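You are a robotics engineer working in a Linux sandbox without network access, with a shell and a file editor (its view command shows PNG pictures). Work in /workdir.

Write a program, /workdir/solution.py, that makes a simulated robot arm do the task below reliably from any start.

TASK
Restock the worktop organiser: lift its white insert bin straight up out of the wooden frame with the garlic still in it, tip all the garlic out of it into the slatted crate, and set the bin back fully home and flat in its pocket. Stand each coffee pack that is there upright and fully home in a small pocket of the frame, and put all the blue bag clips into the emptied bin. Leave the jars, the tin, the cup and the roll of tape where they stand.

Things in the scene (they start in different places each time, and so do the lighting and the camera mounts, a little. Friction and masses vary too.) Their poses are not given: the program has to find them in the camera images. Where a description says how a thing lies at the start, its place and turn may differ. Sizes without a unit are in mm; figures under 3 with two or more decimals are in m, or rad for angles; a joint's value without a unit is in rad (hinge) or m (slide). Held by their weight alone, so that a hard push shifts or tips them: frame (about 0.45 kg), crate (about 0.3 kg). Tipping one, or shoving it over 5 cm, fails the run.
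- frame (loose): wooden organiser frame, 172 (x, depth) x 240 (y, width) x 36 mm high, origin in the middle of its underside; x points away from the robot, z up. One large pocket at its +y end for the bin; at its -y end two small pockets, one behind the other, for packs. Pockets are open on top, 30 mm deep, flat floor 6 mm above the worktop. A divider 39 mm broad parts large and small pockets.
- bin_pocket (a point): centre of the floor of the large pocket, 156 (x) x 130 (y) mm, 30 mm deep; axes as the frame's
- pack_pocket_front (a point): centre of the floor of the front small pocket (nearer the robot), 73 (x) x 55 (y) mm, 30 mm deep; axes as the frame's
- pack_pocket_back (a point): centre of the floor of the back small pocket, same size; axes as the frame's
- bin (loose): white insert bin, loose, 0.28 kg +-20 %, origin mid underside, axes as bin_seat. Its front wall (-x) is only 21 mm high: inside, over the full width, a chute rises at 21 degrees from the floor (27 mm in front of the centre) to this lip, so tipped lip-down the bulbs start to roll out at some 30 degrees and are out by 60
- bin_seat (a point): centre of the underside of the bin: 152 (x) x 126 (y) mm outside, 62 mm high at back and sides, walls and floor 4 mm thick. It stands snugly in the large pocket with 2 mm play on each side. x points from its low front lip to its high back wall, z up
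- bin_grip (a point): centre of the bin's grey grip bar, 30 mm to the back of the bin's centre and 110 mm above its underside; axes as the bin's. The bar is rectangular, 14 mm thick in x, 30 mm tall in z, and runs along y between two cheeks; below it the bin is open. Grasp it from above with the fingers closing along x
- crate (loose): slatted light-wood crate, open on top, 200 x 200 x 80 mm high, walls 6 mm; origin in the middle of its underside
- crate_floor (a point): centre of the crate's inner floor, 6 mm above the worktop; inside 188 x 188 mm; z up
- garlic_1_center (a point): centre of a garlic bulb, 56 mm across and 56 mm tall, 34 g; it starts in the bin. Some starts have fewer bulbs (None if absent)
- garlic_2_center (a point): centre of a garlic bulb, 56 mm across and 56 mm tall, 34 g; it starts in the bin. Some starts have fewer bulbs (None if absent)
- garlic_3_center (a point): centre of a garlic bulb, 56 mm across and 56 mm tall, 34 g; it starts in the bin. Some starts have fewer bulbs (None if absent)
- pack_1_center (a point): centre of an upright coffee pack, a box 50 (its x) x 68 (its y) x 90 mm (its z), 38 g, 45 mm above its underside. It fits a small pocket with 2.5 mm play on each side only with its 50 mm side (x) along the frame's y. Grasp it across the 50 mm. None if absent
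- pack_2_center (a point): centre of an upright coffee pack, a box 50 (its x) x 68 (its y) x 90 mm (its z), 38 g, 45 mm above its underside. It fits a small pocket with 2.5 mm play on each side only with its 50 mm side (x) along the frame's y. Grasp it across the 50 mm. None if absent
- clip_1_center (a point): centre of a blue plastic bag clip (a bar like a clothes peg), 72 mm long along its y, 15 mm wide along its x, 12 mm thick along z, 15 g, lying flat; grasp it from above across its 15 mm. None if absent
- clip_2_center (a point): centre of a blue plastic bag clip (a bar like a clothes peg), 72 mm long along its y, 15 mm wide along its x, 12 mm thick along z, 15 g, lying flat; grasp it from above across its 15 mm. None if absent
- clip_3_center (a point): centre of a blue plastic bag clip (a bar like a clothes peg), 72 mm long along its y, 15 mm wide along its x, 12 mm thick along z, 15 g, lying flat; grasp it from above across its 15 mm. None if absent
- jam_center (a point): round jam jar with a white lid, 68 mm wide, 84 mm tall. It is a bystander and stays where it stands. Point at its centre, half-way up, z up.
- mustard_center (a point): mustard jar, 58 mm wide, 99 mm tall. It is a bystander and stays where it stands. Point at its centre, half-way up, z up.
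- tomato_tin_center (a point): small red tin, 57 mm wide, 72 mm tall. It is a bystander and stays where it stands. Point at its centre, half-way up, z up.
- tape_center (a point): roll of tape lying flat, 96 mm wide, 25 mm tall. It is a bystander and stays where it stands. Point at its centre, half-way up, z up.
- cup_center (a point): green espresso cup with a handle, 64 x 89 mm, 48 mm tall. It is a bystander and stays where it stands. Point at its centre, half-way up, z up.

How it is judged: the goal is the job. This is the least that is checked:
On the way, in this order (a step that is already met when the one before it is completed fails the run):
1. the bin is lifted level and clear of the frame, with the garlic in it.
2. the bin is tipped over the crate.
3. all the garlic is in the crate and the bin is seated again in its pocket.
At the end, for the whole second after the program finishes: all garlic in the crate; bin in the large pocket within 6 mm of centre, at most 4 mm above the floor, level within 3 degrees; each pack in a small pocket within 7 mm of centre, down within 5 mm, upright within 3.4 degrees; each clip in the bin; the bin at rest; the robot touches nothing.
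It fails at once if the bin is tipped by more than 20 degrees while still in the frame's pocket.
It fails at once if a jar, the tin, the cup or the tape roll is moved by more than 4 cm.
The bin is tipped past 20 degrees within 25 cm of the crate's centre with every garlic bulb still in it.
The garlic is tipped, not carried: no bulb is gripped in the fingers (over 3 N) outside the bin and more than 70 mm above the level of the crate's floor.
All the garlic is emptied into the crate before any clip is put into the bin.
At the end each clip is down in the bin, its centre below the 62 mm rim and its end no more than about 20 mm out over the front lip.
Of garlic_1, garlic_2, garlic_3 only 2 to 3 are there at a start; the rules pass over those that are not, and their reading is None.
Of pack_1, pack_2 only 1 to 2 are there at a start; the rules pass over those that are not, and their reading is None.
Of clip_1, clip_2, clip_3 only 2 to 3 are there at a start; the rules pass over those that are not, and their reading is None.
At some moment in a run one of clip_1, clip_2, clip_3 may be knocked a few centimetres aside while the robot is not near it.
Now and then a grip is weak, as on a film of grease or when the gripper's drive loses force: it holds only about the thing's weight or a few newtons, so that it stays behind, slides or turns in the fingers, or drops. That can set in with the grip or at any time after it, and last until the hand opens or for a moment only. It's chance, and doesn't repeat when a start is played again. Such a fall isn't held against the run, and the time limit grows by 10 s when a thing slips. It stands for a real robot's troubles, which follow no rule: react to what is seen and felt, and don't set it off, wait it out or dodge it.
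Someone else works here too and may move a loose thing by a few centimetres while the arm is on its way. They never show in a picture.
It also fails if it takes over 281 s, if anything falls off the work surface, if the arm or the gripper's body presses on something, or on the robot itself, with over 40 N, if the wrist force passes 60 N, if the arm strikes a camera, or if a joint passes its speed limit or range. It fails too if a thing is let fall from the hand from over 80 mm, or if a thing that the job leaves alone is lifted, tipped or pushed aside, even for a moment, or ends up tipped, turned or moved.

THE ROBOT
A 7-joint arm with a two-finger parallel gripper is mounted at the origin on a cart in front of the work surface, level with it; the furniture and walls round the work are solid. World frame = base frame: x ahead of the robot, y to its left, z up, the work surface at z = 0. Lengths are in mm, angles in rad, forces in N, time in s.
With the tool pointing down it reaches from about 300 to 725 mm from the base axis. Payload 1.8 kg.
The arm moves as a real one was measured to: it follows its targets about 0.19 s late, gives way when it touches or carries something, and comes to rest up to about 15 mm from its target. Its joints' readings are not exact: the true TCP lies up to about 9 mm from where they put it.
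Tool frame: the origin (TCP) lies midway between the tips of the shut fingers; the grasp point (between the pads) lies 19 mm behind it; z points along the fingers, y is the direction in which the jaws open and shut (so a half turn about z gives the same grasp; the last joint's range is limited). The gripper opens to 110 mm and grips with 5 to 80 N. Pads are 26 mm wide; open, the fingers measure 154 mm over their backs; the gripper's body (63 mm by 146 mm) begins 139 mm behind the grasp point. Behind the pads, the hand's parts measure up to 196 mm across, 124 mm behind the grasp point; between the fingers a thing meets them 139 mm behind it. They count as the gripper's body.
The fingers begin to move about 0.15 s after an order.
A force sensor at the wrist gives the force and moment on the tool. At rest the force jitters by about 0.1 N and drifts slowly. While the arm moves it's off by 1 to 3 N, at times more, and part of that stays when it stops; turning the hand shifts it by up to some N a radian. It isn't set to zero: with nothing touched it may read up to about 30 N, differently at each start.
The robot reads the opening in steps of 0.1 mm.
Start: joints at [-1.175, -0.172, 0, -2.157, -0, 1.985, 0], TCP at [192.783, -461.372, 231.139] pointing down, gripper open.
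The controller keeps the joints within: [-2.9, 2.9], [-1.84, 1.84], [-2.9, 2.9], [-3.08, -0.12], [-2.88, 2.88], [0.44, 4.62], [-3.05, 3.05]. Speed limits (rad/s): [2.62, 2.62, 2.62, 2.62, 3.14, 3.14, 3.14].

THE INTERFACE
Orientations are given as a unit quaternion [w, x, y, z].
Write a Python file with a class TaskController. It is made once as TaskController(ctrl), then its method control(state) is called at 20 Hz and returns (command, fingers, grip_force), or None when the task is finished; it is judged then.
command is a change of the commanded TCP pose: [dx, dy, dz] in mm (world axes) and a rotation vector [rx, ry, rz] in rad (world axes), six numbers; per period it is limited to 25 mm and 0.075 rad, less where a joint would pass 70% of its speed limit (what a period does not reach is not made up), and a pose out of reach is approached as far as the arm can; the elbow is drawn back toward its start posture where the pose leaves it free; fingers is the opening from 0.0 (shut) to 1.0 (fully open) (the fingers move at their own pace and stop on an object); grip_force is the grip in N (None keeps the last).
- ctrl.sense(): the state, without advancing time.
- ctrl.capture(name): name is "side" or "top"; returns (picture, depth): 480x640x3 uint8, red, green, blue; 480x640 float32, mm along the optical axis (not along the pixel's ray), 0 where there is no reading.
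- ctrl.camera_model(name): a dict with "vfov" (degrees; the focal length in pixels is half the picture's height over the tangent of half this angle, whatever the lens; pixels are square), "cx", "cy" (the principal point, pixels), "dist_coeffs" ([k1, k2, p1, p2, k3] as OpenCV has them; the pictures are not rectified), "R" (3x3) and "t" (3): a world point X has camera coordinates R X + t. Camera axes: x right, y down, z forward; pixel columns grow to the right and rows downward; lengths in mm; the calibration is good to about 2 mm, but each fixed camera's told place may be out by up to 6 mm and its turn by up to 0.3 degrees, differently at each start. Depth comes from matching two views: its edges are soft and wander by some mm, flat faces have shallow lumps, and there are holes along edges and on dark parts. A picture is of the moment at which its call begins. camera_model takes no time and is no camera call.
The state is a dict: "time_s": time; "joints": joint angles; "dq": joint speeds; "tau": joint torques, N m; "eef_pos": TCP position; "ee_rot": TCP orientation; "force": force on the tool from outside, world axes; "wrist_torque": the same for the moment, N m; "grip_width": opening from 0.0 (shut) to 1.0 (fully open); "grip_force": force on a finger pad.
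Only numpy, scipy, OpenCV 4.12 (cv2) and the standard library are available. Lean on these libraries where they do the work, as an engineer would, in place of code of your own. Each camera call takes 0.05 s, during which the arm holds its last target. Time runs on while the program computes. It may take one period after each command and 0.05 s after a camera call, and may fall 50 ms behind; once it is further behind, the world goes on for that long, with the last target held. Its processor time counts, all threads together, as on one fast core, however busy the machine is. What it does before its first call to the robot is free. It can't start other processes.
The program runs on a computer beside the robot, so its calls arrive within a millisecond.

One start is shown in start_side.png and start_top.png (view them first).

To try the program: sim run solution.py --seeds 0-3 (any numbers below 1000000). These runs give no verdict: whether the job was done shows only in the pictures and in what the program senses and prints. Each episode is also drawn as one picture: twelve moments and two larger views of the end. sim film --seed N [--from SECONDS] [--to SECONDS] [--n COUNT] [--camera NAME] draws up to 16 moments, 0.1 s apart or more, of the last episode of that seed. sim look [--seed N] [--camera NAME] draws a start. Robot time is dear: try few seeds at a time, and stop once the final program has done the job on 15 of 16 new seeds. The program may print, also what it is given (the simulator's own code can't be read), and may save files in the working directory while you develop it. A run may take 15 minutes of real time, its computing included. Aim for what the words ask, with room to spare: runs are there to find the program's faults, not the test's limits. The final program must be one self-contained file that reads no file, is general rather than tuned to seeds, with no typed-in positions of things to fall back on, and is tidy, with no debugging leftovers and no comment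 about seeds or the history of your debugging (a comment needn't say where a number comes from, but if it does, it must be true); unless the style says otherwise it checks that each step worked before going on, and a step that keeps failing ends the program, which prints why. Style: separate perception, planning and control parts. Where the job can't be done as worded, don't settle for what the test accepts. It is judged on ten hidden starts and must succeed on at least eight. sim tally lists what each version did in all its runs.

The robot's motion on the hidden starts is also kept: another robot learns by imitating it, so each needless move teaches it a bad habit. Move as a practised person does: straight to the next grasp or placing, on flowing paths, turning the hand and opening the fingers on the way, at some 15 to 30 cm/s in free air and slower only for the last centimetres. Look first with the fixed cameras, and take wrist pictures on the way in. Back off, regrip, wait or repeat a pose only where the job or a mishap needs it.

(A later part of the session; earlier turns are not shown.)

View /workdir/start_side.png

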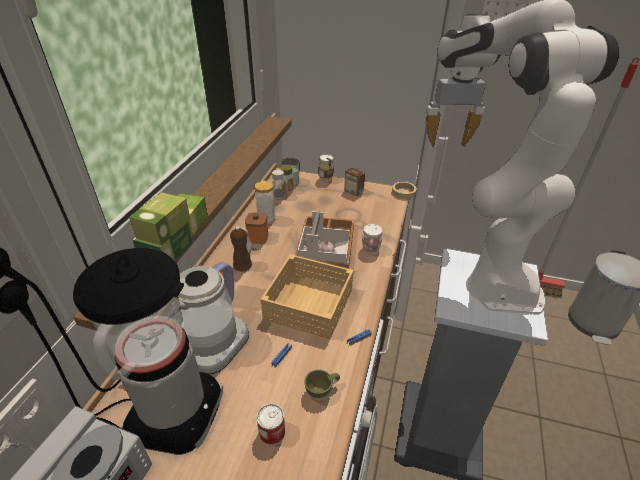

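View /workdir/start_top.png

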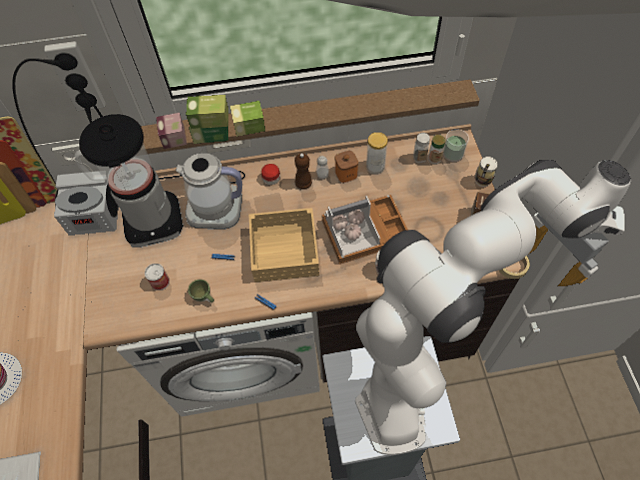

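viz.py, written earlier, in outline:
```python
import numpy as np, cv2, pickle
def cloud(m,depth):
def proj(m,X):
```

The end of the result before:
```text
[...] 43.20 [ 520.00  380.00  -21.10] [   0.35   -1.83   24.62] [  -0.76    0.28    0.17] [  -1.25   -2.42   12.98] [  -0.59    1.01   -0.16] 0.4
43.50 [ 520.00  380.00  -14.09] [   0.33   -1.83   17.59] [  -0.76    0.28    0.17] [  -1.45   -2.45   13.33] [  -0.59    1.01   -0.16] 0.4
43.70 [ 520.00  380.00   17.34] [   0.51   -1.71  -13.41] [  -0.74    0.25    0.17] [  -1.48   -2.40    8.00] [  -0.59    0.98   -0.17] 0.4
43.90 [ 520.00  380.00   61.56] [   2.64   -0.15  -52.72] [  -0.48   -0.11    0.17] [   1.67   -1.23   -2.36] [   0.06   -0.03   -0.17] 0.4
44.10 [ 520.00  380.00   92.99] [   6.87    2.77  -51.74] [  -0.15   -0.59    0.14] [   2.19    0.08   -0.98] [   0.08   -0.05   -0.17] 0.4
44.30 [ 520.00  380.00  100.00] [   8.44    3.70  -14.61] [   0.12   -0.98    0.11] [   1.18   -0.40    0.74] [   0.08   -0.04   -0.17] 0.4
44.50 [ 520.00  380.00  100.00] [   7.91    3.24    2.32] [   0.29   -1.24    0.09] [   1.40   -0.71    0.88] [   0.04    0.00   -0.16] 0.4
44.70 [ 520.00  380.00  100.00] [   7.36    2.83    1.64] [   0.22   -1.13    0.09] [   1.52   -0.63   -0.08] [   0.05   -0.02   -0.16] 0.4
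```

```bash
cd /workdir; cat > kin.py <<'E'
import numpy as np
from scipy.spatial.transform import Rotation as Rot
DH=[(0,333,0),(0,0,-1),(0,316,1),(82.5,0,1),(-82.5,384,-1),(0,0,1),(88,0,1)]
def fk(q,L=317,tw=-np.pi/4):
    T=np.eye(4);Z=[];O=[]
    for (a,d,al),t in zip(DH,q):
        ca,sa=(1,0) if al==0 else (0,al); c,s=np.cos(t),np.sin(t)
        T=T@np.array([[c,-s,0,a],[s*ca,c*ca,-sa,-d*sa],[s*sa,c*sa,ca,d*ca],[0,0,0,1]])
        Z.append(T[:3,2]);O.append(T[:3,3])
    p=T[:3,3]+L*T[:3,2];Z=np.array(Z);O=np.array(O)
    return p,T[:3,:3]@Rot.from_euler('z',tw).as_matrix(),np.vstack([np.cross(Z,p-O).T,Z.T]),O
E
cat > an2.py <<'E'
import pickle
from kin import *
np.set_printoptions(precision=2,suppress=True,linewidth=200,formatter={'float':'{:7.2f}'.format})
d=pickle.load(open('data/exp1.pkl','rb'));L=d['log']
for i in(0,200,400):
    st=L[i][0];p,R,J,O=fk(st['joints'],0,0)
    print(R.T@(st['eef_pos']-p),np.degrees((Rot.from_matrix(R).inv()*Rot.from_quat(st['ee_rot'],scalar_first=True)).as_rotvec()))
Lz=(R.T@(st['eef_pos']-p))[2];tw=(Rot.from_matrix(R).inv()*Rot.from_quat(st['ee_rot'],scalar_first=True)).as_rotvec()[2]
q0=L[0][0]['joints'].copy()
res={}
for g in (0,.01,.02,.05,.1,.3,1):
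  q=q0.copy();Q=[]
  for st,pc,qc in L:
    for it in range(4):
        p,R,J,O=fk(q,Lz,tw);e=np.r_[pc-p,(Rot.from_quat(qc)*Rot.from_matrix(R).inv()).as_rotvec()]
        Jp=np.linalg.pinv(J);q=q+Jp@e+(g*(np.eye(7)-Jp@J)@(q0-q) if it==0 else 0)
    Q.append(q)
  Q=np.array(Q);A=np.array([l[0]['joints'] for l in L]);res[g]=Q
  print(g,np.sqrt(((A[4:800]-Q[:796])**2).mean(0))*1e3)
Q=res[.1]
for i in range(4,800,8): print('%.2f'%L[i][0]['time_s'],(Q[i-4]-A[i])*1e3,(A[i+1]-A[i-1])*1e4)
E
python3 an2.py
```

```bash
cd /workdir; cat > v3.py <<'E'
from viz import *
d=pickle.load(open('data/exp1.pkl','rb'))
rows=[]
for n in('top','side'):
  t=[]
  for s in d['shots'][1:]:
    r=60;u,v=proj(d['m'][n],s['st']['eef_pos']+[0,0,50]).astype(int)
    u=min(max(u,r),640-r);v=min(max(v,r),480-r)
    t.append(cv2.resize(s[n][0][v-r:v+r,u-r:u+r,::-1],None,fx=4,fy=4,interpolation=cv2.INTER_CUBIC))
  rows+=[np.hstack(t[:4]),np.hstack(t[4:])]
cv2.imwrite('a.png',np.vstack(rows))
E
python3 v3.py
```

View /workdir/a.png

```text
[  -0.00   -0.00  348.30] [   0.00   -0.00    0.00]
[  -0.00   -0.00  348.30] [   0.00   -0.00    0.00]
[  -0.00   -0.00  348.30] [   0.00   -0.00    0.00]
0 [ 565.05   77.72  621.26   25.84  263.06   39.91  173.48]
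0.01 [ 477.20   50.59  518.61   25.69  198.58   28.26  135.05]
0.02 [ 467.90   48.26  507.99   25.61  192.92   27.38  131.60]
0.05 [ 462.74   46.52  501.98   25.52  189.05   26.90  129.16]
0.1 [ 460.98   45.77  499.91   25.48  187.61   26.76  128.20]
0.3 [ 459.61   45.21  498.36   25.46  186.70   26.70  127.54]
1 [ 459.03   45.01  497.73   25.45  186.41   26.69  127.32]
0.30 [   0.00   -0.01    0.02    0.00    0.01    0.00    0.02] [   0.13   -0.16    0.89   -0.01   -0.03   -0.26   -0.05]
0.70 [   5.06    2.31    2.02   -1.99    2.47    4.25   16.77] [  50.36    1.63   69.19   -0.02   -0.20    0.21  102.55]
1.10 [   2.16    9.54    7.07   -0.48   10.86   18.54   21.33] [ 150.43   53.90  153.79   -0.04    0.07   35.56  308.65]
1.50 [ -10.02   22.80   17.56   19.23   15.77   11.83   20.52] [ 191.85  137.55  147.26   86.95    0.14   53.43  357.82]
1.90 [ -27.13   25.15   31.79   23.00    7.90   10.26   19.72] [ 162.97  159.88   57.51  134.61   -0.20   17.36  242.48]
2.30 [ -42.13   16.23   43.61   15.35   -0.37   11.24   17.14] [  60.14   64.22    0.01   60.43    0.15   -0.25   68.04]
2.70 [ -50.55   10.97   49.89    9.69   -1.13   11.44   13.84] [  46.13    0.26  -53.20    2.23    0.11   -0.20   -0.18]
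3.10 [ -67.36   10.97   67.30    9.51   -1.12   11.41   13.79] [  47.30   -0.17  -45.93   -0.02    0.20   -0.00    0.24]
3.50 [ -83.65   11.00   83.50    9.51   -1.10   11.41   13.80] [  40.33    0.04  -40.36   -0.05   -0.09    0.30   -0.21]
4.00 [ -98.48   10.25   98.30    8.30   -0.93   11.91   11.32] [  36.04    0.21  -25.15   -0.20    0.02   -0.27   -0.34]
4.40 [-114.34  -15.27  113.28  -29.08    5.28   27.88  -28.10] [ 105.90   -0.55    0.13  -68.09    0.05   34.81 -347.62]
4.80 [-140.39  -51.07  141.90  -58.71   24.80   32.94  -57.45] [ 179.54 -157.45   41.22 -283.96    0.02  120.19 -664.06]
5.20 [-159.26  -51.22  157.77  -55.65   51.04   32.62  -82.33] [ 218.89 -155.45   37.98 -279.43   17.12  125.32 -681.51]
5.60 [-174.15  -45.34  170.87  -43.38   64.08   27.69  -83.39] [ 162.61  -77.60   -0.24 -148.65    9.05   73.04 -409.14]
6.00 [-182.99  -39.09  174.48  -34.10   69.05   24.05  -70.83] [  37.32  -16.95   -3.25  -27.34    0.20   13.35  -76.42]
6.40 [-193.71  -37.46  185.31  -32.36   68.56   23.25  -62.67] [  36.57    0.10  -40.30   -0.03    0.17   -0.10   -2.84]
6.80 [-207.31  -37.38  198.72  -32.24   68.29   23.25  -62.38] [  34.43    0.18  -33.61   -0.69    0.02   -0.04   -0.03]
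7.20 [-219.56  -37.36  210.93  -32.08   68.16   23.24  -62.29] [  54.69    0.03  -54.05   -0.44   -0.23    0.19    0.14]
7.70 [-230.33  -33.25  223.42  -27.74   67.31   22.01  -44.75] [   7.34   -0.04  -10.43    0.04   -0.23   11.76   77.86]
8.10 [-257.38   10.58  257.64   15.46   54.94   12.08    3.81] [  29.84   85.55   20.23  120.34   -0.26    0.08  819.47]
8.50 [-285.82   35.87  290.09   37.21   12.30   -1.65   60.48] [  47.06  291.61   43.09  320.58   -0.27    0.05 1312.55]
8.90 [-279.24   42.13  290.06   46.60  -47.30  -30.27  102.08] [  81.58  285.09    0.19  330.27   -1.90   -4.16 1214.28]
9.30 [-241.91   33.86  254.74   39.25  -72.14  -36.69   94.27] [  84.04  157.56  -55.61  204.91   -5.07  -54.34  610.44]
9.70 [-222.86   20.03  236.43   24.02  -72.14  -32.02   65.21] [  30.71   21.79  -31.91   28.56    0.02  -10.12   65.80]
10.10 [-219.11   17.86  232.78   21.58  -68.97  -30.42   56.86] [  22.43    0.06  -22.94    0.45   -0.26   -0.23    0.66]
10.50 [-222.14   17.55  235.74   21.52  -67.72  -30.37   55.99] [  18.80    0.23  -19.55    0.36   -0.04    0.10   -0.16]
11.00 [-228.17   17.44  241.88   21.44  -67.25  -30.35   55.64] [   8.83    0.06   -8.68   -0.03   -0.03    0.19    0.00]
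11.40 [-235.70   12.26  250.14   14.14  -66.86  -27.79   30.30] [  61.28   -0.07   -0.03    0.24   -0.03   -4.74 -176.41]
11.80 [-260.95  -16.46  279.03  -24.06  -64.01  -14.99    0.12] [  91.03   -7.61  115.29  -35.52   -9.55    0.13 -705.43]
12.20 [-293.42  -29.64  308.28  -39.92  -56.01   -2.09  -26.16] [ 144.79  -92.48  141.89 -108.42   -5.98   -0.16 -961.33]
12.60 [-331.17  -21.33  342.54  -34.88  -52.61    4.41  -28.57] [ 150.38  -39.23   81.28  -48.01   -3.63    0.02 -791.05]
13.00 [-365.55  -16.47  374.31  -31.17  -54.60    5.45   -6.45] [  86.38   -3.88    0.19   -4.93   -0.85   -0.20 -328.73]
13.40 [-383.48  -15.88  389.02  -30.91  -55.57    5.43   15.98] [  48.39   -0.03  -54.23   -0.07    0.26   -0.00  -31.14]
13.80 [-405.35  -15.76  412.80  -30.90  -55.67    5.40   20.75] [  54.04   -0.69  -53.68    0.08    0.16    0.14   -1.79]
14.20 [-425.73  -15.41  433.25  -30.91  -55.71    5.42   21.36] [  45.73   -0.42  -46.84   -0.11    0.17   -0.01   -1.73]
14.70 [-443.96  -15.17  451.79  -30.91  -55.74    5.42   22.32] [  29.42   -0.47  -27.73    0.16   -0.16    0.06  -15.13]
15.10 [-457.96  -14.63  470.19  -28.39  -56.05    1.35   15.05] [  98.73  -10.92    0.07   -0.01   -0.20    0.01 -344.06]
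15.50 [-484.65   -4.17  504.33  -10.95  -61.77  -16.23   -4.77] [ 152.42  -21.76   99.16    1.72    0.20    0.10 -794.04]
15.90 [-506.58   25.86  531.14   16.01  -87.36  -35.69   -6.78] [ 173.54   -0.05  111.38   99.95   -9.79  -84.01 -956.40]
16.30 [-528.66   64.65  563.10   33.03 -124.21  -39.70   22.36] [ 143.87   76.04   46.08  139.25  -23.52  -64.32 -691.74]
16.70 [-548.66   70.51  588.93   28.56 -148.01  -42.59   61.25] [  54.90   41.66   -0.07   61.57   -3.55  -23.68 -214.35]
17.10 [-567.30   67.49  607.63   23.10 -150.23  -40.94   81.26] [  59.97    0.12  -69.72    2.43   -0.08   -1.19  -20.25]
17.50 [-591.33   67.38  632.93   22.55 -150.06  -40.85   84.20] [  59.07    0.15  -59.90    1.14   -0.00    0.19   -2.90]
17.90 [-612.69   67.34  655.03   22.17 -149.97  -40.83   85.51] [  49.84    0.24  -51.64    0.66   -0.07   -0.13   -3.44]
18.40 [-631.35   66.60  674.53   20.99 -149.45  -40.39   88.88] [  43.55   -0.02  -38.37    0.10    0.10    0.14   -0.13]
18.80 [-646.41   42.10  689.93  -10.46 -131.80  -24.27  118.97] [ 130.35   -0.20   -0.46  -24.66   -0.10    0.07  449.70]
19.20 [-677.20   -3.27  709.72  -49.14  -89.61   12.83  114.02] [ 234.36  -87.07   15.56 -158.04   -0.04    0.04  882.86]
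19.60 [-701.79  -12.34  723.36  -51.29  -52.46   30.12   96.59] [ 218.44  -76.37   64.74 -160.16    0.01   83.20  949.84]
20.00 [-724.82   -9.60  740.72  -41.80  -41.28   27.74   78.23] [ 153.80  -20.53   12.83  -64.32   -0.03   43.19  580.59]
20.40 [-742.08   -6.26  754.10  -37.50  -42.07   26.23   58.09] [  33.63   -2.44   -3.04   -8.46    0.10    6.25  112.26]
20.80 [-757.59   -5.67  770.71  -37.08  -42.24   26.04   50.96] [  44.10   -0.73  -49.43    0.27   -0.12    0.25   -0.02]
21.20 [-775.88   -5.49  789.04  -37.08  -42.29   26.01   50.97] [  42.22   -0.49  -41.97   -0.03   -0.02    0.15    0.10]
21.60 [-791.54   -5.31  804.83  -37.08  -42.31   26.02   51.00] [  66.25   -0.64  -66.82   -0.08    0.06   -0.07    0.17]
22.10 [-803.59    0.51  817.83  -33.98  -47.74   25.43   55.83] [  27.87   -0.01  -35.71   -0.11    0.01    9.31   65.61]
22.50 [-786.14   60.74  810.81    4.21 -107.64   13.91  106.86] [  18.31   66.38  -55.26   18.09   -0.11   66.09  306.98]
22.90 [-706.53  106.07  750.49   34.71 -198.86   -5.91  177.38] [  22.98  256.38  -76.25  238.80    0.09   17.41  487.37]
23.30 [-605.12  106.65  665.93   39.35 -251.83  -17.27  210.26] [  25.71  254.72  -70.81  258.47    2.94    0.32  454.40]
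23.70 [-534.16   88.44  603.61   32.78 -268.98  -25.01  207.97] [  10.46  143.21  -31.63  153.24   13.86    0.20  229.54]
24.10 [-505.96   72.13  575.67   20.87 -265.41  -26.08  191.93] [  -0.02   17.04    0.18   22.32   -0.02   -0.08   29.45]
24.50 [-499.70   69.52  568.36   18.74 -261.32  -25.35  186.00] [   0.01    0.03    0.05    0.13   -0.24   -0.07    1.50]
24.90 [-497.82   69.01  566.18   18.71 -260.10  -25.12  184.89] [   0.04   -0.08   -0.12   -0.03    0.17   -0.17    0.62]
25.40 [-497.28   68.87  565.54   18.67 -259.72  -25.03  184.39] [  -0.07    0.24    0.19    0.99   -0.02   -0.14    0.08]
25.80 [-494.67   72.33  561.63   23.89 -262.02  -29.83  181.80] [   0.18   22.63   -1.43   31.03    0.17    0.03    0.02]
26.20 [-490.29   71.73  557.84   25.51 -263.63  -35.16  178.22] [   0.06   23.72   -6.79   33.23   -0.00   -0.20   -0.07]
26.60 [-483.85   71.25  552.44   27.17 -264.81  -40.56  174.36] [  -8.92   23.92   -0.05   33.03    0.00    0.12   -0.14]
27.00 [-475.70   69.89  546.02   27.74 -265.38  -45.25  170.71] [  -4.90   15.48    0.02   19.75    0.05    0.01    0.08]
27.40 [-473.64   67.60  543.94   25.53 -264.16  -45.03  169.96] [   0.14   -0.01   -0.16    0.52    0.05   -0.01    0.22]
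27.80 [-475.57   59.01  546.96   12.27 -261.65  -39.97  172.43] [   0.02   -0.12   -0.05    0.22   -0.03    0.23    0.18]
28.20 [-479.71   49.77  552.08   -2.61 -260.04  -34.52  176.00] [   0.20    0.04    7.00    0.20   -0.22   -0.18   -0.17]
28.60 [-484.45   40.77  555.42  -15.57 -258.73  -29.22  179.78] [  -0.10    0.02    7.35  -11.73    0.23   -0.10    0.01]
29.00 [-489.76   33.08  559.59  -23.69 -257.90  -24.68  183.16] [   2.63    0.08    1.84   -5.74   -0.05   -0.01    1.21]
29.40 [-491.76   33.59  561.60  -23.33 -259.06  -24.91  183.85] [   0.12    0.15    0.66    0.08    0.10   -0.16    0.74]
29.80 [-487.49   40.13  559.53  -13.91 -261.95  -28.65  185.62] [  11.14    0.00    4.08    0.04    0.06   -0.08   14.55]
30.20 [-482.00   47.18  555.34   -3.08 -264.05  -32.74  185.90] [   9.56    0.04    2.39    0.02   -0.05   -0.05   12.22]
30.60 [-475.88   54.15  550.71    7.88 -265.73  -36.80  186.17] [  10.32   -0.26    2.08    0.05   -0.02    0.02   12.70]
31.00 [-470.52   60.14  546.21   15.80 -266.80  -40.34  185.84] [   6.40    0.03    0.09    5.46   -0.03    0.11    5.78]
31.40 [-469.37   59.69  544.41   15.39 -265.78  -40.15  184.87] [  -0.15    0.25   -0.19    0.12   -0.17   -0.04    0.09]
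31.80 [-476.26   53.03  545.33    5.64 -263.05  -36.29  179.56] [   0.32    0.10    0.03    0.19   -0.13   -0.17    0.14]
32.20 [-485.34   45.93  549.91   -5.35 -261.03  -32.15  174.13] [  -6.21   -0.15   -5.61   -0.01   -0.07   -0.46   -0.16]
32.60 [-491.78   39.03  554.93  -16.16 -259.35  -28.16  168.82] [  -9.24   -0.18   -2.48    0.02    0.09    0.02    0.15]
33.00 [-497.58   33.17  559.47  -23.78 -258.11  -24.75  164.29] [  -5.68    0.28    0.02   -5.04    0.17    0.07    0.06]
33.40 [-498.81   33.60  561.27  -23.40 -259.13  -24.92  164.93] [  -0.02    0.06   -0.21   -0.05   -0.13    0.13    0.02]
33.80 [-500.89   31.93  564.10  -20.21 -256.64  -32.02  163.37] [  -0.24  -14.94   -0.07    0.19   -0.09   -0.09   -0.01]
34.20 [-503.54   33.46  567.65  -16.44 -254.02  -40.16  161.69] [   0.25  -13.49   -0.10   -0.24   -0.21   -0.35    0.19]
34.60 [-506.29   35.14  571.32  -12.54 -251.51  -43.59  160.14] [  -0.01  -17.06    0.23   -0.29   -0.20  -17.69    0.25]
35.00 [-508.85   37.80  574.75   -9.03 -249.48  -44.54  158.83] [   0.22  -10.14   -0.18    0.08    0.03   -7.72   -0.20]
35.40 [-509.70   38.74  575.75   -8.97 -250.03  -44.00  159.18] [   0.19    0.18    0.09    0.07   -0.04   -0.09   -0.10]
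35.80 [-508.49   42.86  573.90  -12.35 -252.91  -36.93  161.00] [  -0.02   -0.10   -0.02   -4.03   -0.00    0.17   -0.10]
36.20 [-506.12   47.44  570.66  -11.19 -255.68  -28.77  162.74] [  -0.17   -0.19    0.18  -15.12    0.26    0.13    0.22]
36.60 [-503.41   52.01  567.04   -9.31 -258.27  -20.61  164.36] [   0.10   -0.12    0.09  -13.87    0.24   -0.19   -0.16]
37.00 [-500.70   55.14  563.51   -8.10 -260.39  -13.46  165.70] [  -0.04    5.10   -0.06   -2.87    0.18    0.10    0.06]
37.40 [-499.86   54.42  562.48   -8.03 -259.83  -13.38  165.32] [  -0.00    0.18    0.15    0.05    0.15   -0.09    0.09]
37.80 [-492.63   64.51  552.17  -12.03 -273.95    5.78  174.16] [   0.00   99.36   -0.01  -82.18    0.20  181.34   -0.14]
38.20 [-460.84   61.18  509.81   -5.58 -310.42   -2.45  196.74] [  -0.78  162.57    0.06  -30.67   -0.21  170.82    0.12]
38.60 [-445.01   47.99  491.09   -7.14 -307.88   -7.93  195.18] [   0.11    0.25    0.11   -0.07   -0.01    3.41    0.05]
39.00 [-440.50   47.95  485.89   -7.52 -305.17   -6.44  193.51] [  -0.10    0.07    0.04   -0.16    0.12    2.24   -0.10]
39.40 [-435.25   53.56  479.17   -9.01 -308.60   -0.47  195.59] [  -0.03   22.25    0.13   -3.29    0.03   25.82   -0.15]
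39.80 [-429.77   51.73  472.23   -8.98 -311.83   -1.52  197.57] [  -0.07   23.56    0.06   -2.72   -0.23   26.43   -0.18]
40.20 [-424.16   51.36  465.13   -8.78 -314.94   -1.64  199.52] [   0.03   22.50    0.13   -3.60   -0.09   26.18   -0.13]
40.60 [-418.46   50.78  457.95   -8.50 -317.96   -1.96  201.36] [  -0.08   23.35    0.17   -2.63   -0.01   25.86   -0.09]
```

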